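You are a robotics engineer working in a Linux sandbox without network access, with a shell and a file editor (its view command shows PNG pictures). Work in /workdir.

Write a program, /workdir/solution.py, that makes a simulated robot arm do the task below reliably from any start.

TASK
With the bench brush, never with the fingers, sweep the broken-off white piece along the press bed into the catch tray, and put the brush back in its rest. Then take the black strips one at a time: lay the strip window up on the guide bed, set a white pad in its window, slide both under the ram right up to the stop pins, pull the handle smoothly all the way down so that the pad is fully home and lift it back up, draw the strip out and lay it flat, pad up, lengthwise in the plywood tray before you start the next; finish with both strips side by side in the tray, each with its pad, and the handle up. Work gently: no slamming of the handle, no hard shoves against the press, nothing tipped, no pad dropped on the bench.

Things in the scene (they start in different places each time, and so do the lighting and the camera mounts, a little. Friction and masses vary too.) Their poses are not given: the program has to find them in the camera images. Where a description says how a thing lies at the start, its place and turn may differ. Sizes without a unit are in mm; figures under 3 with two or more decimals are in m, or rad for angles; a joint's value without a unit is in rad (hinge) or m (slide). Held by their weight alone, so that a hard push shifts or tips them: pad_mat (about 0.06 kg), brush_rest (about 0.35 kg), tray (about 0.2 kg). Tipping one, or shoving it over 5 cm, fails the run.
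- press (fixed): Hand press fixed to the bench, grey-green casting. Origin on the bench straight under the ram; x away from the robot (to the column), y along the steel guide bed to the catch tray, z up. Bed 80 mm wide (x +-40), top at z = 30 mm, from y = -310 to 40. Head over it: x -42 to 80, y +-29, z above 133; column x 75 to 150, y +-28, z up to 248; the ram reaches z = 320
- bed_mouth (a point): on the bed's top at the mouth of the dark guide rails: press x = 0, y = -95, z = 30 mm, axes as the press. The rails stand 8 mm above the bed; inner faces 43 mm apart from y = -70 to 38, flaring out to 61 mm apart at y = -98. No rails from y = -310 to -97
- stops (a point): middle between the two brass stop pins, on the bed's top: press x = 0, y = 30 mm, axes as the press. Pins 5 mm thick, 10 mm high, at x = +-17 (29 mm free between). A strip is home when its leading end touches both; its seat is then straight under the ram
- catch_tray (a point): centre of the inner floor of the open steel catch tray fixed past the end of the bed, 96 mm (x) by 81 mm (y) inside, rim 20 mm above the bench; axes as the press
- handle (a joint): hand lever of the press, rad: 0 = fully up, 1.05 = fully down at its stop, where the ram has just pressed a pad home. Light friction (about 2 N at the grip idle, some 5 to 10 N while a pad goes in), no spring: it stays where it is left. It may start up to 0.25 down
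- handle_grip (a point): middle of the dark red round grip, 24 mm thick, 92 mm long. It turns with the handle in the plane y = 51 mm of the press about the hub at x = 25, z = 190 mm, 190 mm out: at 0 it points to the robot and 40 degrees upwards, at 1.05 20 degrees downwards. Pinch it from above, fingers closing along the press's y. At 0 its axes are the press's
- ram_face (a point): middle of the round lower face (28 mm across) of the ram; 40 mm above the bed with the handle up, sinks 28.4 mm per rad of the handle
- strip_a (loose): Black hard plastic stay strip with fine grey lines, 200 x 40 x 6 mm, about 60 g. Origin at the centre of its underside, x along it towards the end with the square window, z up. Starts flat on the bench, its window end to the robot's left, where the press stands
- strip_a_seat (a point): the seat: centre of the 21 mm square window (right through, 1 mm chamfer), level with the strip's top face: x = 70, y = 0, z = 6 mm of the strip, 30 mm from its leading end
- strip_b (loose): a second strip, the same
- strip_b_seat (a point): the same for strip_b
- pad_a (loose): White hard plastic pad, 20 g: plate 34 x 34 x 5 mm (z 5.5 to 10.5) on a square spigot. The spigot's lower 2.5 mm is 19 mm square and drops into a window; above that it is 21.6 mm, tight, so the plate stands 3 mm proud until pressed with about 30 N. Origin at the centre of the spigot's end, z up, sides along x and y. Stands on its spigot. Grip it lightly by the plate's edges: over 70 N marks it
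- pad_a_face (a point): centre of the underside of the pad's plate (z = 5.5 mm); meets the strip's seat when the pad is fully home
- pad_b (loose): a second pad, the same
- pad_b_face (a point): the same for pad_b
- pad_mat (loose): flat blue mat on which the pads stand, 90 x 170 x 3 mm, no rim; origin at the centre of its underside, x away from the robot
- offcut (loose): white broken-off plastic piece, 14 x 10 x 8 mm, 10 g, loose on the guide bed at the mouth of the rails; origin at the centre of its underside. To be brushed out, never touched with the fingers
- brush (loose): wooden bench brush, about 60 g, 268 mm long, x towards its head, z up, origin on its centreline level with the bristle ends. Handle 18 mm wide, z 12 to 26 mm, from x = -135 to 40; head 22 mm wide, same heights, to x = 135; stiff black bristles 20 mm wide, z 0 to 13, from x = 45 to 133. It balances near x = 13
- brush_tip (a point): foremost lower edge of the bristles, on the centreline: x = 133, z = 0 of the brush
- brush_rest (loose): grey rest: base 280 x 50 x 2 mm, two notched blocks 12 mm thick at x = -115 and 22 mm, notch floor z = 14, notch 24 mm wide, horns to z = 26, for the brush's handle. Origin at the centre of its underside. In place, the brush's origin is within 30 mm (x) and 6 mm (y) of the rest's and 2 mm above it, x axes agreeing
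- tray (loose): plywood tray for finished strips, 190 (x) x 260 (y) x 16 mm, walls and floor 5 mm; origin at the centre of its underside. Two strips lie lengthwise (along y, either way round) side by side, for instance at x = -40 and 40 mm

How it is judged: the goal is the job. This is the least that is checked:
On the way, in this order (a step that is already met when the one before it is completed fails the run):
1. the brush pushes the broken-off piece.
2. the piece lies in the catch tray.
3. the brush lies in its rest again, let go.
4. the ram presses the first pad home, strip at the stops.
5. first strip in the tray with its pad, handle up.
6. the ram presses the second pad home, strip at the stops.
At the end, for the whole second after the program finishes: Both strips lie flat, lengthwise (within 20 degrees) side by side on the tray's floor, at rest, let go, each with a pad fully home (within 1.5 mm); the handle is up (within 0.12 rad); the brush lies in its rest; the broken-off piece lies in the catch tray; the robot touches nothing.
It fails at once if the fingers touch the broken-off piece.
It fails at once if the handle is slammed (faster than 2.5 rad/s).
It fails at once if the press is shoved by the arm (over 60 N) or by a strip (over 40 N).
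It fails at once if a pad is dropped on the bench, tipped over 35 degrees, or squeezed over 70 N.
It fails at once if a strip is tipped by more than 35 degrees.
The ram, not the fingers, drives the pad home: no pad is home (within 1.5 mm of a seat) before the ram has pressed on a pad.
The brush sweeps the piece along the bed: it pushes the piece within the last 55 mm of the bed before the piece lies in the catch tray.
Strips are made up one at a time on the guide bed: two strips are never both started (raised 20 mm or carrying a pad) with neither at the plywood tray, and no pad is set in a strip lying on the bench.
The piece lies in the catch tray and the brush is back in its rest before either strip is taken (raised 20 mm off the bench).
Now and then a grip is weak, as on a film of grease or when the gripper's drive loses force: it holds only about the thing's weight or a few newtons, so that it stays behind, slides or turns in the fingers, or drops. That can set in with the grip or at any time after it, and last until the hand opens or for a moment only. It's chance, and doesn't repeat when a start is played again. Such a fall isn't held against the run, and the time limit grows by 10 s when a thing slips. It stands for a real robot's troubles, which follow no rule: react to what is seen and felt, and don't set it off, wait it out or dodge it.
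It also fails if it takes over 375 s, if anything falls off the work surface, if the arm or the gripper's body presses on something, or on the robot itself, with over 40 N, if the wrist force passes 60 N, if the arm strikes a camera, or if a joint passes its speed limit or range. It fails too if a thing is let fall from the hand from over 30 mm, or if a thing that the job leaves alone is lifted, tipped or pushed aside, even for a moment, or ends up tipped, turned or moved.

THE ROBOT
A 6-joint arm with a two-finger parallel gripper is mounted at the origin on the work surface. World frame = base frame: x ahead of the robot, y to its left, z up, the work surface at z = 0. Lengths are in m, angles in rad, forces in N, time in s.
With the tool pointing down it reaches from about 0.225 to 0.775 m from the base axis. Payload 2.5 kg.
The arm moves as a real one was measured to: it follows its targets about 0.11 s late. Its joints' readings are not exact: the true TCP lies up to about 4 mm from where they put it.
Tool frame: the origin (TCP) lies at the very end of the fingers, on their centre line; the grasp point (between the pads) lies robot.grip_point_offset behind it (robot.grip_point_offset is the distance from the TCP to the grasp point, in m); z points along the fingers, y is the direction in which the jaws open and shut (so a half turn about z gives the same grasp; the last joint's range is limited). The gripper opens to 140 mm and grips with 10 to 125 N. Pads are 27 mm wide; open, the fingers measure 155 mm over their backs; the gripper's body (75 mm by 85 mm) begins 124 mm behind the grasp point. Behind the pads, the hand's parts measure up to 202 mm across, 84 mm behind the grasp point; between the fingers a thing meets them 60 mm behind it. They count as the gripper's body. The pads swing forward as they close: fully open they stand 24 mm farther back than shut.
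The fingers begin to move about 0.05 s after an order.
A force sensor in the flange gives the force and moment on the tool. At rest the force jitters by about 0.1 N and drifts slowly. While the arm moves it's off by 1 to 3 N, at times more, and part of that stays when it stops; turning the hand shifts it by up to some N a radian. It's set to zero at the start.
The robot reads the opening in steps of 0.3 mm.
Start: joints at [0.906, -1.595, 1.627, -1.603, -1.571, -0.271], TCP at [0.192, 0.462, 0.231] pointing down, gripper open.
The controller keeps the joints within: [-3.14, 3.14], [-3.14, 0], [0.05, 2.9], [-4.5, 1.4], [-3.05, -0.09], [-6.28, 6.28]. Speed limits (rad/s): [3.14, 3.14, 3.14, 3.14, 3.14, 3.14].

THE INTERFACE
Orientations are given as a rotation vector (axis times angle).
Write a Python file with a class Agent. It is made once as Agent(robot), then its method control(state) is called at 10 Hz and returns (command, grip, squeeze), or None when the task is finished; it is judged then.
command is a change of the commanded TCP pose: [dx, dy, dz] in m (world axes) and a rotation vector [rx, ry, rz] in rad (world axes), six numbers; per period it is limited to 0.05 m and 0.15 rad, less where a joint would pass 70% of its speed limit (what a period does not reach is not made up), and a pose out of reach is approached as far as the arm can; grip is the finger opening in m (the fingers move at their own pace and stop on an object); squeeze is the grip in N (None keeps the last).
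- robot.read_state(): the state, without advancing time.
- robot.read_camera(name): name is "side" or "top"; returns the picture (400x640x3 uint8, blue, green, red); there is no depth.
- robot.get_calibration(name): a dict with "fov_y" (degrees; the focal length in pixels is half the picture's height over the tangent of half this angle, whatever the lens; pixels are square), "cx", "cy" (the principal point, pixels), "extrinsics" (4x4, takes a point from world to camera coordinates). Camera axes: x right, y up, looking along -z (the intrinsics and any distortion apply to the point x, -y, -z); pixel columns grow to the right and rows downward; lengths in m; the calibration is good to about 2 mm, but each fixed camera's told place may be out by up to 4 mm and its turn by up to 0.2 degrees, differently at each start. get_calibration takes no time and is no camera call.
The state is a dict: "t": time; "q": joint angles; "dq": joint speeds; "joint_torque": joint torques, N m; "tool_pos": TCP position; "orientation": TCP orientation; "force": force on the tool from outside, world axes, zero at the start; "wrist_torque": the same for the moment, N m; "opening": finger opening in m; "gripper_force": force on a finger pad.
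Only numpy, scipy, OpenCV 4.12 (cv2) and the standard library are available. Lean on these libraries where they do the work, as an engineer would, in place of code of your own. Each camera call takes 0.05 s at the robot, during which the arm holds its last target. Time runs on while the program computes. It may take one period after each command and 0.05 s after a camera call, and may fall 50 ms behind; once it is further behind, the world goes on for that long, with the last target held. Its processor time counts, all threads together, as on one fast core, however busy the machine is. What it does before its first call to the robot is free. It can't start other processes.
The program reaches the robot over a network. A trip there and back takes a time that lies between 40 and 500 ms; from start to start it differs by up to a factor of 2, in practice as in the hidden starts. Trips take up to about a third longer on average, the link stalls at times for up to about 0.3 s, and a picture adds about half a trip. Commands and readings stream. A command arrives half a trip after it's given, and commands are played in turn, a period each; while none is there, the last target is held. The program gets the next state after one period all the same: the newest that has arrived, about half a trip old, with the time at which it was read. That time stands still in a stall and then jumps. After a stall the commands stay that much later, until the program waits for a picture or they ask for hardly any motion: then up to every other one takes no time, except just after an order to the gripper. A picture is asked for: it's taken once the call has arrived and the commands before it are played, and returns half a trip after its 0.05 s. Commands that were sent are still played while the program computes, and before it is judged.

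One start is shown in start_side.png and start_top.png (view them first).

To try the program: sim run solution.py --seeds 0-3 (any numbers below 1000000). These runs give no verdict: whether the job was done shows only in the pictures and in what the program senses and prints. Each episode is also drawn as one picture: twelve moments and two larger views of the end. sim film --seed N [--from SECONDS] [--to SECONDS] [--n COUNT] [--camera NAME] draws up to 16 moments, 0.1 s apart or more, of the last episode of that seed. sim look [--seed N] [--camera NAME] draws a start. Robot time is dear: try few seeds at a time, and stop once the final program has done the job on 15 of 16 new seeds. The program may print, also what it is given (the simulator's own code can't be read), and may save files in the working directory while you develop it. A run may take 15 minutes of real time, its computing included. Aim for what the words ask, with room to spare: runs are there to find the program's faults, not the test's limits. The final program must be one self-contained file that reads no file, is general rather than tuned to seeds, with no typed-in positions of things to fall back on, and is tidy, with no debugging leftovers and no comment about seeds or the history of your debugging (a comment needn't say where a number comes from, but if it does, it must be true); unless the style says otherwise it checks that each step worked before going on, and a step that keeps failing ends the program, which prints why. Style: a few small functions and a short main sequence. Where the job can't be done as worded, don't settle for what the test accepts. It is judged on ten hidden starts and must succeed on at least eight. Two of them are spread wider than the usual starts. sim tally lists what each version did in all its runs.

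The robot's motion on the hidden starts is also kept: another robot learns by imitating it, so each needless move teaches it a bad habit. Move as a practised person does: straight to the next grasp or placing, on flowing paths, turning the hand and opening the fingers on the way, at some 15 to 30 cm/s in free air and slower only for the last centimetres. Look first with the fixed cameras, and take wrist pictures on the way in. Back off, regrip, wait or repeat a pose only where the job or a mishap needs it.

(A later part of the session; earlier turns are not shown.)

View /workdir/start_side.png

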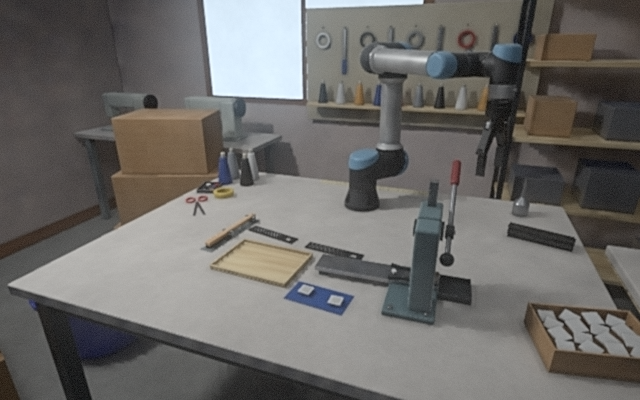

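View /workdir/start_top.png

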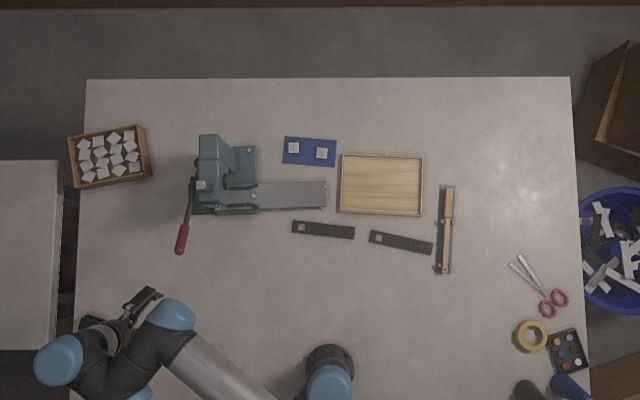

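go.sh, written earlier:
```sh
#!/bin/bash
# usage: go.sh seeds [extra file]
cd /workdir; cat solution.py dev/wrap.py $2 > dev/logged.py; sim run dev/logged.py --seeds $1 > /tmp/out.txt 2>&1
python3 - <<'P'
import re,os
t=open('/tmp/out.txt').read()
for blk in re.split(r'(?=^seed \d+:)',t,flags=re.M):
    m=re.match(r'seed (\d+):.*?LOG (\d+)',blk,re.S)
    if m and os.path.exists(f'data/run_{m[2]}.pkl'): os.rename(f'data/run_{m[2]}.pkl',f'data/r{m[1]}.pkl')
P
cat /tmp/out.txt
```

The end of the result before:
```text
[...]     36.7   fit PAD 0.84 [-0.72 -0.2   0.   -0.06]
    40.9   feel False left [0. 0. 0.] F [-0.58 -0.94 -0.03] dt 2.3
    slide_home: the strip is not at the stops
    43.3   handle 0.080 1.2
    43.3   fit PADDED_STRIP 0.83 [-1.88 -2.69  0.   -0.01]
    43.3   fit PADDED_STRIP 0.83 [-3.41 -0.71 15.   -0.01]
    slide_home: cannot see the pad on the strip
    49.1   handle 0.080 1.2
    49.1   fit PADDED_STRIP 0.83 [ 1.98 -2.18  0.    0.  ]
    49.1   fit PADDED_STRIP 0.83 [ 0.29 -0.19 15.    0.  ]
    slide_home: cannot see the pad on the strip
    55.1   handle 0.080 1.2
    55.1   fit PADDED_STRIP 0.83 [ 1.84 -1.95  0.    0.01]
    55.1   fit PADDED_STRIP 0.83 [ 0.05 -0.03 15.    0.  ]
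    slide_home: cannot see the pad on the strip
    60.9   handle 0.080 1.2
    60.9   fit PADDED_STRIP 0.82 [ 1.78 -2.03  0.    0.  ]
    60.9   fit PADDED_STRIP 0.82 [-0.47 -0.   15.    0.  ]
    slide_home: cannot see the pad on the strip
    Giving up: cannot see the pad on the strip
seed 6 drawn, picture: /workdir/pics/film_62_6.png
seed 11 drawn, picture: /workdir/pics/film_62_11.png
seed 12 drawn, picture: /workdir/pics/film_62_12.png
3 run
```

```bash
cd /workdir && wc solution.py && sed -n 1,430p solution.py
```

```bash
cd /workdir && sed -n 430,900p solution.py; cat dev/go.sh dev/wrap.py
```

```text
  856  4768 40288 solution.py
"""Sweep the press bed with the brush, then press a pad into each of two strips.

Lengths are in mm. A pose is (x, y, z, yaw); the hand always points straight down, its
yaw being the direction along the finger pads and its z the height of the finger tips.
"""
from collections import Counter, deque
from copy import copy
from itertools import product

import cv2
import numpy as np
from scipy.optimize import minimize
from scipy.spatial.transform import Rotation

QUARTER = np.pi / 2
UP = np.array([0, 0, 1., 0])
HUB = np.array([25, 51, 190])  # of the handle, in the press's frame


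class Mishap(Exception):
    """A step did not work out."""


# ---------------------------------------------------------------- geometry

def place(frame, points):
    """Points given in a frame, in world coordinates."""
    c, s = np.cos(frame[3]), np.sin(frame[3])
    return np.asarray(points) @ np.array([[c, s, 0], [-s, c, 0], [0, 0, 1]]) + frame[:3]


def at(frame, x=0, y=0, z=0, yaw=0):
    """A pose given in a frame, in world coordinates."""
    return np.append(place(frame, (x, y, z)), frame[3] + yaw)


def within(frame, pose):
    """A world pose as seen from a frame."""
    return at(np.array([0, 0, 0, -frame[3]]), *(pose[:3] - frame[:3]), pose[3])


def height(pose, z):
    return np.array([pose[0], pose[1], z, pose[3]])


# ---------------------------------------------------------------- what things look like

class Shape:
    """A thing as painted boxes (x0, x1, y0, y1, value) at height z in one colour channel.

    The painting serves to find it, the outline to measure it. An outline is a list of
    polylines that have the higher channel value on their left.
    """

    def __init__(self, channel, z, boxes, outline=None, margin=8, grid=3.0):
        self.channel, self.z, self.grid = channel, z, grid
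        low = np.min([b[0:4:2] for b in boxes], 0) - margin
        high = np.max([b[1:4:2] for b in boxes], 0) + margin
        x, y = np.meshgrid(*(np.arange(a, b) + 0.5 for a, b in zip(low, high)))
        paint = np.zeros(x.shape, np.float32)
        for x0, x1, y0, y1, value in boxes:
            paint[(x0 < x) & (x < x1) & (y0 < y) & (y < y1)] = value
        self.template = cv2.GaussianBlur(paint, (0, 0), 2)[::int(grid), ::int(grid)].copy()
        self.corner = low + 0.5
        ends = np.array([e for line in outline or [ring(*boxes[0][:4], z)]
                         for e in zip(line, line[1:])], float)
        self.points = np.linspace(ends[:, 0], ends[:, 1], 14, axis=1)[:, 1:-1]
        self.lengths = np.linalg.norm(ends[:, 1] - ends[:, 0], axis=1)


def ring(x0, x1, y0, y1, z):
    return [(x0, y0, z), (x1, y0, z), (x1, y1, z), (x0, y1, z), (x0, y0, z)]


ARM_BASE = Shape('light', 0, [(0, 75, -75, 75, -1)],
                 [[(75.5 * np.cos(a), 75.5 * np.sin(a), 2) for a in np.linspace(1.5, -1.5, 21)]])
PRESS = Shape('teal', 130, [(-30, 165, -40, 40, 1), (30, 150, -105, 0, 1)], margin=20, grid=6)
PRESS_EDGES = Shape('light', 30, [(-40, 40, -98, 40, -1)], [
    [(29.4, -95, 30), (21.2, -70, 30), (21, -15, 30)],  # inner faces of the rails
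    [(-21, -15, 38), (-21, -70, 38), (-29.1, -95, 38)],
    [(-31.5, -68, 30), (-31.5, -15, 30)], [(-40.4, 35, 30), (-40.4, -70, 30)],
    [(165.7, -25, 14), (165.7, -85, 14)], [(160, -89.7, 8), (50, -89.7, 8)],  # foot
    [(-55.4, -85, 6), (-55.4, 35, 6)],
    [(146.7, 22, 246), (146.7, -22, 246)], [(95, 26.4, 246), (142, 26.4, 246)]])  # column
TRAY = Shape('wood', 10, [(-95, 95, -130, 130, 1)], margin=12, grid=6)
MAT = Shape('blue', 3, [(-45, 45, -85, 85, 1)], grid=6)
REST = Shape('light', 2, [(-140, 140, -25, 25, -1)], [ring(-140, 140, -25, 25, 2)[::-1]], grid=4)
BRUSH = Shape('wood', 19, [(-131, 40, -9, 9, 1), (40, 132, -11, 11, 1)], margin=14,
              outline=[ring(40, 132, -11, 11, 19)[:4], np.roll(ring(-131, 40, -9, 9, 19)[:4], 2, 0)])
BRUSH_HEAD = Shape('wood', 19, [(85, 132, -11, 11, 1)], [ring(85, 132, -11, 11, 19)[:4]], 10, 2)
WINDOW = ring(59.5, 80.5, -10.5, 10.5, 3)
STRIP = Shape('light', 3, [(-100, 100, -20, 20, -1), (59, 81, -11, 11, -0.2)],
              [ring(-100, 100, -20, 20, 3)[::-1], WINDOW], grid=4)
STRIP_NOSE = Shape('light', 3, [(45, 100, -20, 20, -1), (59, 81, -11, 11, -0.2)],
                   [ring(45, 100, -20, 20, 3)[3::-1], WINDOW], margin=3, grid=2)
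PADDED_STRIP = Shape('light', 3, [(-100, 100, -20, 20, -1), (53, 87, -17, 17, 0.4)],
                     [[(50, -20, 3), (-100, -20, 3), (-100, 20, 3), (50, 20, 3)]], grid=4)
PAD = Shape('light', 10, [(-17, 17, -17, 17, 1), (-12, 12, -12, 12, 0.7)], margin=5, grid=2)
PAD_ON_GREY = Shape('light', 10, [(-17, 17, -17, 17, 1), (-12, 12, -12, 12, 0.3)], margin=4, grid=2)
PIECE = Shape('light', 8, [(-6, 6, -6, 6, 1)], margin=5, grid=1)


# ---------------------------------------------------------------- seeing

class Camera:
    def __init__(self, calibration):
        f = 200 / np.tan(np.radians(calibration['fov_y']) / 2)
        lens = np.array([[f, 0, -calibration['cx']], [0, -f, -calibration['cy']], [0, 0, -1]])
        self.matrix = lens @ np.array(calibration['extrinsics'])[:3] * [1, 1, 1, 1000]

    def pixels(self, points):
        p = points @ self.matrix[:, :3].T + self.matrix[:, 3]
        return (p[..., :2] / p[..., 2:]).astype(np.float32)

    def set_origin(self, x, y):
        """Correct the calibration, given where it shows the world's origin."""
        self.matrix[:, 3] += self.matrix[:, :2] @ (x, y)


class Picture:
    """Colour channels of an image, relative to the colour of the bench."""

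    def __init__(self, camera, image):
        self.camera, self.image = camera, image
        colour = image + np.float32(8)
        colour /= np.median(colour[120:320:4, 160:480:4].reshape(-1, 3), 0)
        b, g, r = cv2.split(np.log(cv2.GaussianBlur(colour, (0, 0), 0.6)))
        self.channels = {'light': cv2.transform(colour, np.full((1, 3), 1 / 3)),
                         'wood': np.clip(3 * (r - b), 0, 1.5), 'blue': np.clip(b - r, 0, 1),
                         'teal': np.clip(5 * (g - r) - 10 * np.maximum(b - g - 0.1, 0), 0, 0.75),
                         'red': np.clip(r - g, 0, 0.5)}

    def without(self, outlines):
        """The picture with the things inside the outlines painted out."""
        mask = np.zeros(self.image.shape[:2], np.uint8)
        cv2.fillPoly(mask, [self.camera.pixels(line).round().astype(np.int32) for line in outlines], 1)
        return Picture(self.camera, cv2.inpaint(self.image, mask, 2, cv2.INPAINT_TELEA))

    def against(self, background):
        """The picture with only what differs from a background left to see."""
        now, before, change = self.channels, background.channels, copy(self)
        light = now['light'] / before['light']
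        ridge = cv2.GaussianBlur(light, (0, 0), 1) - cv2.GaussianBlur(light, (0, 0), 3)
        shade = cv2.GaussianBlur(np.maximum(0.95 - light, 0), (0, 0), 3)
        on_wood = 3 * ridge + 2 * shade  # wood on wood shows only by its dark flanks
        change.channels = {'light': light, 'wood': np.where(before['wood'] > 0.3, on_wood, now['wood'])}
        return change

    def sample(self, channel, points):
        """Values at a two-dimensional array of world points."""
        return cv2.remap(self.channels[channel], self.camera.pixels(points), None, cv2.INTER_CUBIC)

    def patch(self, channel, frame, size, grid):
        """The frame's xy plane from its origin on, rectified."""
        corners = np.float32([(0, 0), (size[0], 0), (0, size[1]), size])
        seen = self.camera.pixels(place(frame, np.c_[corners * grid, np.zeros(4)]))
        return cv2.warpPerspective(self.channels[channel], cv2.getPerspectiveTransform(corners, seen),
                                   tuple(size), flags=cv2.INTER_LINEAR | cv2.WARP_INVERSE_MAP)

    def search(self, shape, near, reach, turn=0.0, avoid=()):
        """Best match of a shape within reach (x, y) and turn of a pose: (pose, correlation)."""
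        n = int(np.hypot(*reach) / shape.grid) + 1
        dx, dy = np.meshgrid(*2 * [np.arange(-n, n + 1, dtype=np.float32) * shape.grid])
        size = np.array(shape.template.shape[::-1]) + 2 * n
        steps = int(np.ceil(turn * max(shape.template.shape) / 3))
        ripple = np.float32(0.03 * (-1) ** np.indices(size[::-1]).sum(0))  # keeps blank areas from matching
        best = (near, -1)
        for yaw in np.linspace(-turn, turn, 2 * steps + 1):
            frame = at(near, yaw=yaw)
            patch = self.patch(shape.channel, at(frame, *(shape.corner - n * shape.grid), shape.z),
                               size, shape.grid)
            match = cv2.matchTemplate(patch + ripple, shape.template, cv2.TM_CCOEFF_NORMED)
            c, s = float(np.cos(frame[3])), float(np.sin(frame[3]))
            x, y = c * dx - s * dy, s * dx + c * dy
            match[(abs(x) > reach[0]) | (abs(y) > reach[1])] = -1
            for other in avoid:
                match[np.hypot(near[0] + x - other[0], near[1] + y - other[1]) < 38] = -1
            i = match.argmax()
            if match.flat[i] > best[1]:
                best = (at(frame, dx.flat[i], dy.flat[i]), match.flat[i])
        return best

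    def edge_score(self, shape):
        """A function that rates how well the shape's outline fits at a pose."""
        smooth = cv2.GaussianBlur(self.channels[shape.channel], (0, 0), 0.8)
        slope = cv2.merge([cv2.Sobel(smooth, -1, *d, ksize=1) for d in ((1, 0), (0, 1))])

        def score(pose, bloom=0.0):
            pixels = self.camera.pixels(place(pose, shape.points))
            normal = (pixels[:, -1:] - pixels[:, :1])[..., ::-1] * np.float32([1, -1])
            normal /= np.linalg.norm(normal, axis=2, keepdims=True)
            rise = cv2.remap(slope, pixels + float(bloom) * normal, None, cv2.INTER_LANCZOS4) * normal
            return shape.lengths @ np.arcsinh(7 * rise.sum(2).mean(1))
        return score

    def refine(self, shape, pose, turn=True):
        """The pose nearby at which the outline fits best; blur may have swollen the outline."""
        score = self.edge_score(shape)
        axes = np.diag([1, 1, 0, 2 / np.ptp(shape.points[..., :2])])[[0, 1, 3][:2 + turn]]
        start = np.zeros(len(axes) + 1)
        fit = minimize(lambda d: -score(pose + d[1:] @ axes, d[0] / 3), start, method='Nelder-Mead',
                       options={'initial_simplex': np.vstack([start, 1.5 * np.eye(len(start))]),
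                                'xatol': 0.05, 'fatol': 0.1})
        return pose + fit.x[1:] @ axes

    def find(self, name, shape, near, reach, turn=0.0, avoid=(), least=0.5):
        pose, match = self.search(shape, near, reach, turn, avoid)
        if match < least:
            raise Mishap(f'cannot see the {name}')
        return self.refine(shape, pose)

    def find_fallen(self, name, shapes, near, reach, turn, avoid=()):
        """Find a thing that may have several looks: (shape, pose)."""
        shape = max(shapes, key=lambda shape: self.search(shape, near, reach, turn, avoid)[1])
        pose = self.find(name, shape, near, reach, turn, avoid)
        return shape, max((at(pose, x) for x in range(-30, 31)), key=self.edge_score(shape))

    def shifted(self, pose, z):
        """The pose at height z that lies on the same line of sight."""
        eye = np.linalg.solve(self.camera.matrix[:, :3], -self.camera.matrix[:, 3])
        return pose + np.append(eye - pose[:3], 0) * (z - pose[2]) / (eye[2] - pose[2])

    def follow(self, shape, pose):
        """The pose of a thing that may have been nudged; unchanged if it is not in plain view."""
        found, match = self.search(shape, pose, (40, 40), 0.2)
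        return self.refine(shape, found) if match > 0.75 else pose


def find_press(picture):
    """Locate the press by its colour, then its edges; the lines along the bed give its yaw."""
    rough, match = picture.search(PRESS, np.array([540., 0, 0, 0]), (220, 480))
    if match < 0.5:
        raise Mishap('cannot see the press')
    shifts = np.arange(-20, 21, 4)
    pose = max((rough + d for d in product(shifts, shifts, [0], np.arange(-0.2, 0.21, 0.04))),
               key=picture.edge_score(PRESS_EDGES))
    pose = picture.refine(PRESS_EDGES, pose)

    def streaks(frame):
        profile = picture.patch('light', at(frame, -49, -235, 30), (98, 200), 1).mean(0)
        return np.sum(np.diff(cv2.GaussianBlur(profile, (0, 0), 1.5).ravel(), 2)[4:-4] ** 2)
    mouth = max((at(pose, 0, -70, yaw=a) for a in np.arange(-0.03, 0.031, 0.002)), key=streaks)
    return picture.refine(PRESS_EDGES, at(mouth, 0, 70), turn=False)


def on_handle(angle, radius=190, aside=0):
    """Press coordinates of a point on the handle's axis."""
    slope = np.radians(40) - angle
    return HUB + np.stack(np.broadcast_arrays(-radius * np.cos(slope), aside, radius * np.sin(slope)), -1)


def find_handle(picture, press, aside=0):
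    """The handle's angle, and how far to the side of its plane the red grip appears."""
    angles, radii, sides = np.arange(-0.04, 1.1, 0.005), np.arange(126, 255, 2), np.arange(-28, 29, 2)
    red = picture.sample('red', place(press, on_handle(angles[:, None], radii, aside)))
    fit = red @ np.where(abs(radii - 190) < 46, 1, -1) / 45
    if fit.max() < 0.1:
        raise Mishap('cannot see the handle')
    around = place(press, on_handle(angles[fit.argmax()], radii, aside + sides[:, None]))
    red = picture.sample('red', around)
    centre = picture.camera.pixels(np.average(around, (0, 1), np.clip(red / red.max() - 0.35, 0, 0.3)))

    def miss(points):
        return np.linalg.norm(picture.camera.pixels(place(press, points)) - centre, axis=1)
    angle, sides = angles[miss(on_handle(angles, aside=aside)).argmin()], np.arange(-8, 8, 0.2)
    return max(angle, 0), sides[miss(on_handle(angle, aside=sides)).argmin()]


# ---------------------------------------------------------------- the scene

BED = 30  # height of the guide bed
LAID, HOME = -208, -70  # press y of a strip's centre while its pad is set, and at the stops
SEAT = (70, 0, 3.5)  # a pad's origin in a strip, before pressing


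class Scene:
    """Where things are. The strip and pad in work are kept apart from the lists of the others."""

    def __init__(self, top, side):
        shifts = range(-9, 10, 3)
        origin = max(np.array(list(product(shifts, shifts, [0.], [0]))), key=top.edge_score(ARM_BASE))
        top.camera.set_origin(*top.refine(ARM_BASE, origin, turn=False)[:2])
        bench, reach = np.array([500., 0, 0, 0]), (280, 600)
        self.press = find_press(top)
        self.handle, self.handle_aside = find_handle(top, self.press)
        self.handle_radius = 190
        self.piece = top.search(PIECE, at(self.press, 0, -75, BED), (10, 32))[0]
        self.tray = top.find('tray', TRAY, bench, reach, 0.4)
        self.mat = top.find('mat', MAT, bench, reach, 0.6, least=0.45)
        self.brush = top.find('brush', BRUSH, bench + 2 * UP, reach, 0.6)
        self.rest = self.brush  # the brush's pose when it lies in the rest
        self.slope = 0  # of the brush or strip in work, after a fall
        self.strip, self.pad, self.strips, self.pads = None, None, [], []
        for _ in range(2):
            self.strips.append(top.find('strips', STRIP, at(bench, -80, yaw=QUARTER), (200, 450), 0.9,
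                                        self.along_other_strips()))
            self.pads.append(top.find('pads', PAD, at(self.mat, z=3), (45, 85), 0.8, self.pads))
        self.strips.sort(key=lambda pose: pose[1])
        self.pads.sort(key=lambda pose: pose[1])
        self.background = top.without([place(self.brush, ring(-150, 150, -26, 26, 19))]
                                      + [place(strip, ring(-107, 107, -27, 27, 3)) for strip in self.strips]
                                      + [place(pad, ring(-23, 23, -23, 23, 8)) for pad in self.pads])
        shift = side.search(PAD, self.pads[0], (20, 14))[0] - self.pads[0]
        side.camera.set_origin(*shift[:2])
        self.empty_catch_tray = self.catch_tray(side)

    def along_other_strips(self):
        return [at(strip, x) for strip in self.strips for x in range(-120, 121, 40)]

    def catch_tray(self, side):
        return side.patch('light', at(self.press, -44, 42, 8), (44, 40), 2)

    def piece_caught(self, side):
        """Has something white appeared on the catch tray's floor?"""
        return cv2.GaussianBlur(self.catch_tray(side) - self.empty_catch_tray, (0, 0), 1.5).max() > 0.12

    def brush_in_rest(self):
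        x, y, _, yaw = within(self.rest, self.brush)
        return abs(x) < 12 and abs(y) < 4.5 and abs(yaw) < 0.04

    def on_bed(self, y, x=0, lift=0):
        """Pose of a brush or strip that points along the bed, its origin at press (x, y)."""
        return at(self.press, x, y, BED + lift, QUARTER)

    def ground(self, points):
        """Height of whatever lies under the points, the thing in work aside."""
        blocks = [(self.mat, -45, 45, -85, 85, 3), (self.rest, -140, 140, -25, 25, 2),
                  (self.tray, -95, 95, -130, 130, 16), (self.tray, -90, 90, -125, 125, 5),
                  (self.press, -55, 165, -90, 40, 14), (self.press, -40, 40, -310, 40, BED),
                  (self.press, 22, 38, -98, 38, 38), (self.press, -38, -22, -98, 38, 38)]
        blocks += [(self.rest, x - 6, x + 6, -y, y, z) for x in (-115, 22) for y, z in ((22, 26), (12, 14))]
        blocks += [(strip, -100, 100, -20, 20, strip[2] + 6) for strip in self.strips]
        blocks += [(pad, -17, 17, -17, 17, pad[2] + 10.5) for pad in self.pads]
        level = np.zeros(points.shape[:-1])
        for frame, x0, x1, y0, y1, z in blocks:
            x, y, _ = place(frame * (0, 0, 0, -1), points - frame[:3]).T
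            level[(x0 < x) & (x < x1) & (y0 < y) & (y < y1)] = z
        return level

    def settle(self, pose, x, underside=0):
        """Lower a long thing, its underside given at x, on to supports either side of its balance."""
        lift = self.ground(place(pose, np.outer(x, (1, 0, 0)))) - underside
        back, front = x < 12, x > 12
        slopes = (lift[front] - lift[back, None]) / (x[front] - x[back, None])
        middles = lift[back, None] + slopes * (12 - x[back, None])
        i = (middles - 1e-6 * abs(slopes)).argmax()
        self.slope = slopes.flat[i]
        return height(pose, middles.flat[i] - 12 * self.slope)

    def settle_brush(self, pose):
        x = np.arange(-133, 135, 4.)
        return self.settle(pose, x, np.where(x < 45, 12, 0))

    def free_grip(self, pose, places, tips, width, opening):
        """The first of the places along a thing where there is room for the open hand."""
        for margin, along in product((4, 1), places):
            grip = at(pose, along, 0, tips + self.slope * along)
            beside = np.linspace(width / 2 + 4, opening / 2 + 7.5 + margin, 6)
            fingers = list(product(np.linspace(-14 - margin, 14 + margin, 9), [*beside, *-beside], [0]))
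            clear_of_head = within(self.press, grip)[1] < -85 or along == min(places)
            if clear_of_head and self.ground(place(grip, fingers)).max() < grip[2]:
                return grip
        raise Mishap('there is no room for the fingers')

    def refind_others(self, top):
        self.tray = top.follow(TRAY, self.tray)
        self.strips = [top.follow(STRIP, strip) if strip[2] == 0 else strip for strip in self.strips]
        self.pads = [top.follow(PAD, pad) for pad in self.pads]

    def refind_brush(self, top, change, near):
        _, brush = change.find_fallen('brush', [BRUSH], height(near, 15), (200, 200), 0.9)
        if np.linalg.norm(brush[:2] - self.rest[:2]) > 60:
            self.rest = height(top.follow(REST, height(self.rest, 0)), 2)
        self.brush = change.refine(BRUSH, change.shifted(brush, self.settle_brush(brush)[2]))
        if self.brush_in_rest():
            self.brush[2], self.slope = self.rest[2], 0

    def refind_strip(self, change, near, shapes):
        shape, strip = change.find_fallen('strip', shapes, height(near, 15), (150, 150), 0.7,
                                       self.along_other_strips())
        level = self.settle(strip, np.arange(-98, 100, 4.))[2]
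        self.strip = change.refine(shape, change.shifted(strip, level))

    def refind_pad(self, change, near):
        shape, pad = change.find_fallen('pad', [PAD, PAD_ON_GREY], height(near, 20), (130, 130), 0.8, self.pads)
        x, y = within(self.strip, pad)[:2]
        on_strip = abs(x) < 105 and abs(y) < 25
        level = self.strip[2] + 4.5 if on_strip else self.ground(pad[None, :3])[0]
        self.pad = change.refine(shape, change.shifted(pad, level))

    def strip_laid(self):
        x, y, _, yaw = within(self.on_bed(LAID), self.strip)
        return abs(x) < 15 and abs(y) < 8 and abs(yaw) < 0.08

    def pad_seated(self):
        x, y, _, yaw = within(at(self.strip, *SEAT), self.pad)
        return max(abs(x), abs(y)) < 2 and abs(np.sin(2 * yaw)) < 0.35


# ---------------------------------------------------------------- moving

FAST, BRISK, SLOW = 280, 130, 50  # mm/s
TURN_RATE = 1.0  # rad/s


class Arm:
    """Streams a smoothed path to the robot. Its moves are generators that yield once a period."""

    SMOOTHING = np.array([1, 3, 4, 3, 1]) / 12

    def __init__(self, state):
        self.trim = np.zeros(4)
        self.forces = deque(maxlen=12)
        self.sense(state)
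        self.goal, self.sent = self.pose, self.reading
        self.recent = deque(5 * [self.sent], 5)
        self.opening, self.squeeze = self.gap, 20
        self.width = 0  # of what is held

    def error(self, pose):
        """What the arm reads more than its true pose. The height was calibrated on the bench."""
        return self.trim + UP * (-2.75 - 0.0047 * (np.hypot(*pose[:2]) - 400))

    def sense(self, state):
        along = Rotation.from_rotvec(state['orientation']).apply([1, 0, 0])
        self.reading = np.append(1000 * state['tool_pos'], np.arctan2(along[1], along[0]))
        self.pose = self.reading - self.error(self.reading)
        self.force = np.append(state['force'], 0)
        self.forces.append(self.force)
        self.gap, self.pinch = 1000 * state['opening'], state['gripper_force']
```

```text
        self.gap, self.pinch = 1000 * state['opening'], state['gripper_force']

    def command(self):
        self.recent.append(self.goal + self.error(self.goal))
        target = self.SMOOTHING @ self.recent
        step, self.sent = target - self.sent, target
        return [*step[:3] / 1000, 0, 0, step[3]], self.opening / 1000, self.squeeze

    def weak(self):
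        return self.pinch < 0.7 * self.squeeze

    def correct(self, surplus):
        """Take note that the hand is really this much further on than believed."""
        self.trim = self.trim - surplus
        self.goal, self.pose = self.goal + surplus, self.pose + surplus

    def jump(self, pose):
        """Make for a nearby pose without smoothing."""
        self.goal = pose
        self.recent.extend(5 * [pose + self.error(pose)])

    def wait(self, periods=1):
        for _ in range(periods):
            yield
            if self.gap < self.width - 4:
                self.width = 0
                raise Mishap('it slipped out of the fingers')

    def go(self, pose, speed=FAST):
        way = pose - self.goal
        seconds = max(np.linalg.norm(way[:3]) / speed, abs(way[3]) / TURN_RATE)
        for self.goal in np.linspace(self.goal, pose, int(10 * seconds + 0.7) + 1)[1:]:
            yield from self.wait()
        self.goal = pose

    def stop(self):
        """Let the smoothed path run out."""
        yield from self.wait(5)

    def rise(self, z, speed=BRISK):
        yield from self.go(height(self.goal, max(z, self.goal[2])), speed)

    def come_down(self, pose, over):
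        """Travel to the height over above a pose, then sink, slowing for the last centimetre."""
        yield from self.go(height(pose, over))
        speed = np.clip(3.3 * (over - pose[2]), 30, FAST)
        if speed > SLOW:
            yield from self.go(pose + 10 * UP, speed)
        yield from self.go(pose, min(speed, SLOW))

    def feel(self, end, force, lead):
        """Creep on to end, only lead ahead of the hand, which bounds the force. True on contact."""
        start, zero, ahead = self.goal, np.median(self.forces, 0), lead
        length = np.linalg.norm((end - start)[:3])
        way = np.append((end - start)[:3] / length, 0)
        for period in range(150):
            done = (self.pose - start) @ way
            if period > 3 and done > -4 and (zero - self.force) @ way > force:
                self.jump(start + done * way)
                return True
            if period > 3 and done > length - 0.3:
                return False
            ahead = np.clip(done + lead, ahead, length)
            self.goal = start + ahead * way
            if period > 3:
                self.jump(self.goal)
            yield from self.wait()
        raise Mishap('the arm does not follow')

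    def grip(self, width, squeeze):
        """Come to rest and close the fingers on a thing of the given width."""
        yield from self.wait(3)
        self.squeeze = squeeze
        for self.opening in np.linspace(self.opening, width - 4, 5)[1:]:
            yield
        self.opening = 0
        for _ in range(12):
            yield
            if not self.weak() or self.gap < 0.8 * width:
                break
        if not 0.8 * width < self.gap < width + 4:
            raise Mishap(f'the fingers closed to {self.gap:.0f} mm, not {width} mm')
        self.width = self.gap

    def let_go(self, opening):
        self.width, self.opening = 0, opening
        yield from self.wait(2)


# ---------------------------------------------------------------- the job

CLEAR = 62  # finger tip height that clears all but the press's head and handle
OVER_HANDLE = 368
ASIDE = (250, -40, 140)  # from here the arm hides nothing from the top camera
BRUSH_GRIP = -15  # near the balance point, clear of the rest's horns
TAIL = -56  # a grip on a strip that stays outside the rails
BRUSH_TIPS, STRIP_TIPS, PAD_TIPS, HANDLE_TIPS = 11, 1.2, 5, -19  # finger tip heights on these
HANDLE_UP = 0.08  # rad
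TRIES = 5


class Job:
    """The steps of the job. Each is a generator that raises Mishap if its check fails."""

    def __init__(self, robot, arm):
        self.robot, self.arm = robot, arm
        self.cameras = {name: Camera(robot.get_calibration(name)) for name in ('top', 'side')}
        self.scene = Scene(self.look(), self.look('side'))
        self.grip = np.zeros(4)  # the hand's pose in the frame of the thing it holds
        self.aside_at_rest = 0  # how far the hand is from where it should be, over the brush's rest
        self.slot = None  # where in the tray the strip in work goes
        self.swept = self.strip_seen = self.pad_felt = False

    def look(self, name='top'):
        return Picture(self.cameras[name], self.robot.read_camera(name))

    def holding(self, pose):
        """The hand pose that puts the held thing at a pose."""
        return at(pose, *self.grip)

    def held(self):
        """Where the held thing is."""
        return at(self.arm.goal, *-self.grip)

    def reach(self, thing, grip, opening, over):
        self.arm.opening = opening
        self.grip = within(thing, grip) * (1, 0, 1, 0)
        yield from self.arm.come_down(grip, max(over, grip[2] + 22))

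    def lift_out(self, nose, z):
        """Lift the held brush or strip to z, first drawing its nose out from under the ram."""
        arm, z = self.arm, z + abs(self.scene.slope) * nose + self.grip[2]
        x, y = within(self.scene.press, at(self.held(), nose))[:2]
        if abs(x) < 30 and y > -30:
            yield from arm.go(at(arm.goal, -30 - y, 0, 1), 160)
            yield from arm.go(height(at(arm.goal, -80), z), 200)
        yield from arm.rise(z)

    def put(self, pose, opening):
        yield from self.arm.come_down(self.holding(pose), self.arm.goal[2])
        yield from self.arm.stop()
        yield from self.arm.let_go(opening)
        self.scene.slope = 0

    # ---- brush

    def leave_start(self):
        """Head for the brush, swinging round the end of the handle if that is in the way."""
        arm, scene = self.arm, self.scene
        arm.opening = 40
        bend = at(scene.press, on_handle(scene.handle, 250)[0] - 85, 20)
        way = height(scene.brush, CLEAR) - arm.goal
        abreast = arm.goal + way * np.clip((bend[1] - arm.goal[1]) / way[1], 0, 1)
        if abreast[0] > bend[0]:
            yield from arm.go(np.append(bend[0], abreast[1:]))

    def take_brush(self):
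        scene = self.scene
        in_rest = scene.brush_in_rest()
        opening, places = (40, [BRUSH_GRIP]) if in_rest else (54, range(BRUSH_GRIP - 10, -105, -10))
        grip = scene.free_grip(scene.brush, places, BRUSH_TIPS, 18, opening)
        yield from self.reach(scene.brush, grip, opening, max(CLEAR, grip[2] + 40))
        yield from self.arm.grip(18, 20)
        yield from self.lift_out(135, BED + 16)

    def sight_brush(self, picture, tolerance, firm=True):
        """See that the head is where the hand should hold it, or else lay the brush down.

        Returns how far to the side the head is.
        """
        head, match = picture.search(BRUSH_HEAD, self.held(), (45, 20))
        along, aside = within(self.held(), picture.refine(BRUSH_HEAD, head, turn=False))[:2]
        if match < 0.45 or abs(along) > 14 or abs(aside) > tolerance or firm and self.arm.weak():
            yield from self.put(self.scene.settle_brush(self.held()) + 3 * UP, 40)
            raise Mishap('the brush is slipping in the fingers')
        return aside

    def sweep(self):
        arm, scene = self.arm, self.scene

        def tip_at(y, x=0, lift=1.5):
            return self.holding(scene.on_bed(y - 133, x, lift))
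        aim = np.clip(within(scene.press, scene.piece)[0], -7, 7)
        yield from arm.stop()
        self.aside_at_rest = yield from self.sight_brush(self.look(), 6)
        yield from arm.go(tip_at(min(-175, 170 - scene.press[1]), aim, 16))  # the wrist hides it further on
        yield from arm.stop()
        aside = yield from self.sight_brush(self.look(), 8, firm=False)
        arm.correct(at(arm.goal, 0, aside) - arm.goal)
        yield from arm.go(tip_at(-125, aim), BRISK)
        for y, x in ((-70, aim), (-5, 0), (49, 0)):
            yield from arm.go(tip_at(y, x), 80)
        yield from arm.wait(2)
        yield from self.lift_out(135, BED + 16)
        yield from arm.stop()
        side = self.look('side')
        self.swept = scene.piece_caught(side)
        yield from self.sight_brush(side, 16)

    def return_brush(self):
        scene = self.scene
        yield from self.put(at(scene.rest, 0, -self.aside_at_rest, 0.5 + 45 * abs(scene.slope)), 40)
        head, match = self.look().search(BRUSH_HEAD, scene.rest, (24, 14))
        along, aside = within(scene.rest, head)[:2]
        if match < 0.45 or abs(along) > 13 or abs(aside) > 7:
            raise Mishap('the brush is not in its rest')
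        scene.brush = scene.rest
        yield from self.arm.rise(CLEAR)

    def clear_bed(self):
        if not self.scene.brush_in_rest():
            yield from self.take_brush()
            yield from self.return_brush()
        if not self.swept:
            yield from self.take_brush()
            yield from self.sweep()
            yield from self.return_brush()
        if not self.swept:
            raise Mishap('the piece is not in the catch tray')

    # ---- strip and pad

    def reach_strip(self, choice, over=CLEAR):
        places = sorted(range(-88, 33, 8), key=lambda x: abs(x - choice))
        grip = self.scene.free_grip(self.scene.strip, places, STRIP_TIPS, 40, 54)
        yield from self.reach(self.scene.strip, grip, 54, over)

    def lay_strip(self):
        yield from self.reach_strip(0)
        yield from self.arm.grip(40, 25)
        yield from self.lift_out(100, BED + 17)
        yield from self.put(self.scene.on_bed(LAID, lift=0.3), 54)
        self.scene.strip, self.strip_seen = self.scene.on_bed(LAID), False
        yield from self.arm.rise(BED + 22)

    def sight_strip(self):
        """Measure the window of the strip just laid, unless the wrist hides it."""
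        scene, top = self.scene, self.look()
        seen, match = top.search(STRIP_NOSE, scene.strip, (8, 8))
        if match > 0.68:
            seen = top.refine(STRIP_NOSE, seen, turn=False)
            self.arm.correct(at(seen, 0, within(scene.strip, seen)[1]) - seen)
            scene.strip = seen

    def set_pad(self):
        arm, scene = self.arm, self.scene
        scene.pad[3] = (scene.pad[3] - QUARTER / 2) % QUARTER + QUARTER / 2
        yield from self.reach(scene.pad, scene.pad + PAD_TIPS * UP, 50, BED + 22)
        yield from arm.grip(34, 15)
        if not self.strip_seen:
            self.sight_strip()
        seat = self.holding(at(scene.strip, *SEAT))
        yield from arm.rise(seat[2] + 14)
        yield from arm.come_down(seat + 4.3 * UP, arm.goal[2])
        self.pad_felt = yield from arm.feel(seat - UP, 4, 1.5)
        if arm.goal[2] > seat[2] + 1.3:
            raise Mishap('the pad did not drop into the window')
        yield from arm.let_go(54)
        yield from arm.rise(BED + 24)

    def check_pad(self, tolerance):
        seat = at(self.scene.strip, *SEAT)
        pad = self.look().find('pad on the strip', PAD, seat, (14, 14))
        if np.linalg.norm((pad - seat)[:2]) > tolerance:
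            raise Mishap('the pad is not where it should be')

    def slide_home(self):
        arm, scene = self.arm, self.scene
        yield from self.reach_strip(TAIL, BED + 24)
        yield from arm.grip(40, 14)
        if not self.pad_felt:
            self.check_pad(3)
        for y, speed in ((HOME - 20, 110), (HOME - 4.5, SLOW)):
            if within(scene.press, self.held())[1] < y:
                yield from arm.go(self.holding(scene.on_bed(y)), speed)
        touched = yield from arm.feel(self.holding(scene.on_bed(HOME + 7)), 5, 3)
        scene.strip = self.held()
        if not touched or within(scene.press, scene.strip)[1] < HOME - 4:
            raise Mishap('the strip is not at the stops')
        yield from arm.let_go(54)
        yield from arm.rise(CLEAR)

    def stow_strip(self):
        arm, scene = self.arm, self.scene
        in_press = within(scene.press, scene.strip)[1] > -150
        yield from self.reach_strip(TAIL if in_press else 16)
        yield from arm.grip(40, 30)
        if in_press:
            top = self.look()
            scene.handle, _ = find_handle(top, scene.press, scene.handle_aside)
            scene.tray = top.follow(TRAY, scene.tray)
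            if scene.handle > HANDLE_UP:
                raise Mishap('the handle is not up')
        yield from self.lift_out(100, BED + 13)
        scene.strip = at(scene.tray, self.slot, 0, 5, QUARTER)
        yield from self.put(scene.strip + 0.7 * UP, 54)
        self.check_pad(9)
        yield from arm.rise(CLEAR)

    # ---- handle

    def at_handle(self, angle):
        scene = self.scene
        return at(scene.press, *on_handle(angle, scene.handle_radius, scene.handle_aside)) + HANDLE_TIPS * UP

    def way_to_handle(self):
        return [at(self.scene.press, -125, -85, 300, 0.3), at(self.scene.press, -130, -10, OVER_HANDLE)]

    def take_handle(self):
        self.arm.opening, self.scene.handle_radius = 54, 190
        for pose in self.way_to_handle():
            yield from self.arm.go(pose)
        yield from self.arm.come_down(self.at_handle(self.scene.handle), OVER_HANDLE)
        yield from self.arm.grip(24, 18)

    def swing(self, angle, rate):
        """Take the handle along its arc, giving way to forces across it."""
        arm, scene = self.arm, self.scene
        periods = int(10 * abs(angle - scene.handle) / rate) + 1
        for scene.handle in np.linspace(scene.handle, angle, periods + 1)[1:]:
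            outward = within(at(scene.press, *HUB), arm.pose - HANDLE_TIPS * UP) * (1, 0, 1, 0) / 190
            scene.handle_radius += 0.008 * arm.force @ outward
            scene.handle_aside += 0.008 * arm.force[1]
            arm.goal = self.at_handle(scene.handle)
            yield from arm.wait()

    def pull_handle(self):
        yield from self.take_handle()
        for angle, rate in ((0.86, 0.7), (1.005, 0.3)):
            if self.scene.handle < angle:
                yield from self.swing(angle, rate)
        if not (yield from self.arm.feel(self.at_handle(1.11), 14, 3)):
            raise Mishap('the handle did not reach its stop')

    def lift_handle(self):
        arm = self.arm
        if not arm.width:
            yield from self.take_handle()
        yield from self.swing(0.02, 0.7)
        yield from arm.stop()
        yield from arm.let_go(54)
        yield from arm.rise(OVER_HANDLE, 200)
        for pose in self.way_to_handle()[::-1]:
            yield from arm.go(pose)

    # ---- sequence

    def step_aside(self):
        """Let go and take the arm out of the picture."""
        arm = self.arm
        arm.jump(arm.sent - arm.error(arm.sent))
        yield from arm.let_go(54)
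        yield from arm.rise(OVER_HANDLE if arm.goal[2] > 90 else 90, 200)
        yield from arm.go(np.array([*ASIDE[:2], max(ASIDE[2], arm.goal[2]), arm.goal[3]]))
        yield from arm.stop()

    def take_stock(self, step, near):
        """Look where things are after a mishap at near; returns the step to go on with."""
        scene, top = self.scene, self.look()
        change = top.against(scene.background)
        scene.refind_others(top)
        scene.handle, _ = find_handle(top, scene.press, scene.handle_aside)
        if step == self.clear_bed:
            scene.refind_brush(top, change, near)
        if step in (self.clear_bed, self.pull_handle, self.lift_handle):
            return step
        if step == self.stow_strip and scene.handle > HANDLE_UP:
            return self.lift_handle
        if step == self.set_pad:
            scene.refind_strip(change, scene.strip, [STRIP, PADDED_STRIP])
        else:
            scene.refind_strip(change, near, [STRIP if step == self.lay_strip else PADDED_STRIP])
        self.strip_seen = True
        if step == self.lay_strip:
            return self.set_pad if scene.strip_laid() else step
        if step == self.stow_strip or within(scene.press, scene.strip)[1] > LAID + 50:
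            return step
        scene.refind_pad(change, near if step == self.set_pad else at(scene.strip, *SEAT))
        self.pad_felt = scene.pad_seated()
        return self.slide_home if self.pad_felt else self.set_pad

    def carry_out(self, *steps):
        """Do the steps in turn; after a mishap, take stock and go on from how things are."""
        i, mishaps = 0, Counter()
        while i < len(steps):
            try:
                yield from steps[i]()
                i += 1
            except Mishap as mishap:
                print(f'{steps[i].__name__}: {mishap}')
                mishaps[i] += 1
                if mishaps[i] == TRIES:
                    raise
                near = at(self.arm.pose, *-self.grip)
                yield from self.step_aside()
                i = steps.index(self.take_stock(steps[i], near))

    def run(self):
        scene = self.scene
        yield from self.leave_start()
        yield from self.carry_out(self.clear_bed)
        for self.slot in (40, -40):
            scene.strip, scene.pad = scene.strips.pop(0), scene.pads.pop(0)
            yield from self.carry_out(self.lay_strip, self.set_pad, self.slide_home,
                                      self.pull_handle, self.lift_handle, self.stow_strip)
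            scene.strips.append(scene.strip)
            scene.pads.append(at(scene.strip, 70))
        yield from self.arm.stop()


class Agent:
    def __init__(self, robot):
        self.robot, self.arm, self.steps = robot, None, None

    def control(self, state):
        try:
            if self.arm is None:
                self.arm = Arm(state)
                self.steps = Job(self.robot, self.arm).run()
            self.arm.sense(state)
            next(self.steps)
        except StopIteration:
            return None
        except Mishap as reason:
            print(f'Giving up: {reason}')
            return None
        return self.arm.command()
#!/bin/bash
# usage: go.sh seeds [extra file]
cd /workdir; cat solution.py dev/wrap.py $2 > dev/logged.py; sim run dev/logged.py --seeds $1 > /tmp/out.txt 2>&1
python3 - <<'P'
import re,os,glob,pickle
t=open('/tmp/out.txt').read()
for blk in re.split(r'(?=^seed \d+:)',t,flags=re.M):
    m=re.match(r'seed (\d+):.*?LOG (\d+)',blk,re.S)
    if m and os.path.exists(f'data/run_{m[2]}.pkl'): 
        L=pickle.load(open(f'data/run_{m[2]}.pkl','rb')); F=sorted(glob.glob(f'data/pic_{m[2]}_*')); L['pics']=[pickle.load(open(f,'rb')) for f in F]
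        pickle.dump(L,open(f'data/r{m[1]}.pkl','wb')); [os.remove(f) for f in F+[f'data/run_{m[2]}.pkl']]
P
cat /tmp/out.txt

# ======== dev logging ========
import pickle as _pk, time as _tm, inspect as _in, os as _os
np.set_printoptions(suppress=True,precision=2,linewidth=200)
_L=dict(st=[],pics=[],ev=[]); _A=[None]; _ID=_tm.time_ns()
def _t(): return _L['st'][-1]['t'] if _L['st'] else 0
def _say(*a): print('%.1f'%_t(),*a,flush=True)
def _stack(g):
    o=[]
    while g is not None and hasattr(g,'gi_code'): o.append(g.gi_code.co_name); g=g.gi_yieldfrom
    return '/'.join(x for x in o if x not in('run','wait','carry_out'))
_c0=Agent.control
_n_pic=[0]
def _save():
    for i in range(_n_pic[0],len(_L['pics'])): _pk.dump(_L['pics'][i],open('/workdir/data/pic_%d_%03d.pkl'%(_ID,i),'wb'))
    _n_pic[0]=len(_L['pics']); _pk.dump(dict(st=_L['st']),open('/workdir/data/run_%d.pkl'%_ID,'wb'))
def _control(s,st):
    if not _L['st']: print('LOG',_ID)
    r=dict(st); _L['st'].append(r); out=_c0(s,st); a=s.arm
    r.update(goal=a.goal.copy(),sent=a.sent.copy(),pose=a.pose.copy(),cmd_open=a.opening,where=_stack(s.steps),trim=a.trim.copy())
    if a.width and a.pinch<.7*a.squeeze and not _A[0] and _L['st'][-2]['gripper_force']>.7*a.squeeze: _say('  WEAK',a.pinch,r['where'])
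    if out is None or len(_L['st'])%50==0 or np.linalg.norm(st['force'])>35: _save()
    if out is None: _say('END','trim',a.trim,'aside %.1f'%s.steps.gi_frame.f_locals['scene'].handle_aside if s.steps.gi_frame else '')
    return out
Agent.control=_control
_l0=Job.look
def _look(s,name='top'):
    im=s.robot.read_camera(name); _L['pics'].append((_t(),name,im,s.cameras[name].matrix.copy(),_in.stack(0)[1].function,_pk.dumps({k:v for k,v in vars(s.scene).items() if k!='background'}) if hasattr(s,'scene') else None)); return Picture(s.cameras[name],im)
Job.look=_look
_s0=Picture.search; _last=[None,None]
def _search(s,shape,*a,**k):
    p,m=_s0(s,shape,*a,**k); _last[:]=a[0],m
    if _t()>0 and m<.7: _say('  low',[k for k,v in globals().items() if v is shape][0],'%.2f'%m)
    return p,m
Picture.search=_search
_r0=Picture.refine
def _refine(s,shape,*a,**k):
    p=_r0(s,shape,*a,**k); n=[k for k,v in globals().items() if v is shape][0]; x=110*(n=='BRUSH_HEAD')
    if _t()>0: _say('  fit',n,'%.2f'%_last[1],within(at(_last[0],x),at(p,x)))
    return p
Picture.refine=_refine
_k0=Arm.correct
def _corr(s,d): _k0(s,d); _say('  trim',s.trim,'at',s.goal)
Arm.correct=_corr
_f0=Arm.feel
def _feel(s,end,*a,**k):
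    t=_t(); r=yield from _f0(s,end,*a,**k); _say('  feel',r,'left',(end-s.goal)[:3],'F',s.force[:3],'dt %.1f'%(_t()-t)); return r
Arm.feel=_feel
def _wrap(o,n):
    f=getattr(o,n) if o else globals()[n]
    def g(*a,**k): r=f(*a,**k); _say(' ',n,r); return r
    setattr(o,n,g) if o else globals().__setitem__(n,g)
_pc=Scene.piece_caught
def _pcw(s,side):
    d=cv2.GaussianBlur(s.catch_tray(side) - s.empty_catch_tray, (0, 0), 1.5); j,i=np.unravel_index(d.argmax(),d.shape); _say('  piece %.2f'%d.max(),-44+2*i,42+2*j); return _pc(s,side)
Scene.piece_caught=_pcw
for _n in ():
    if hasattr(Job,_n): _wrap(Job,_n)
_fh=find_handle
def find_handle(*a): r=_fh(*a); _say('  handle %.3f %.1f'%r); return r
```

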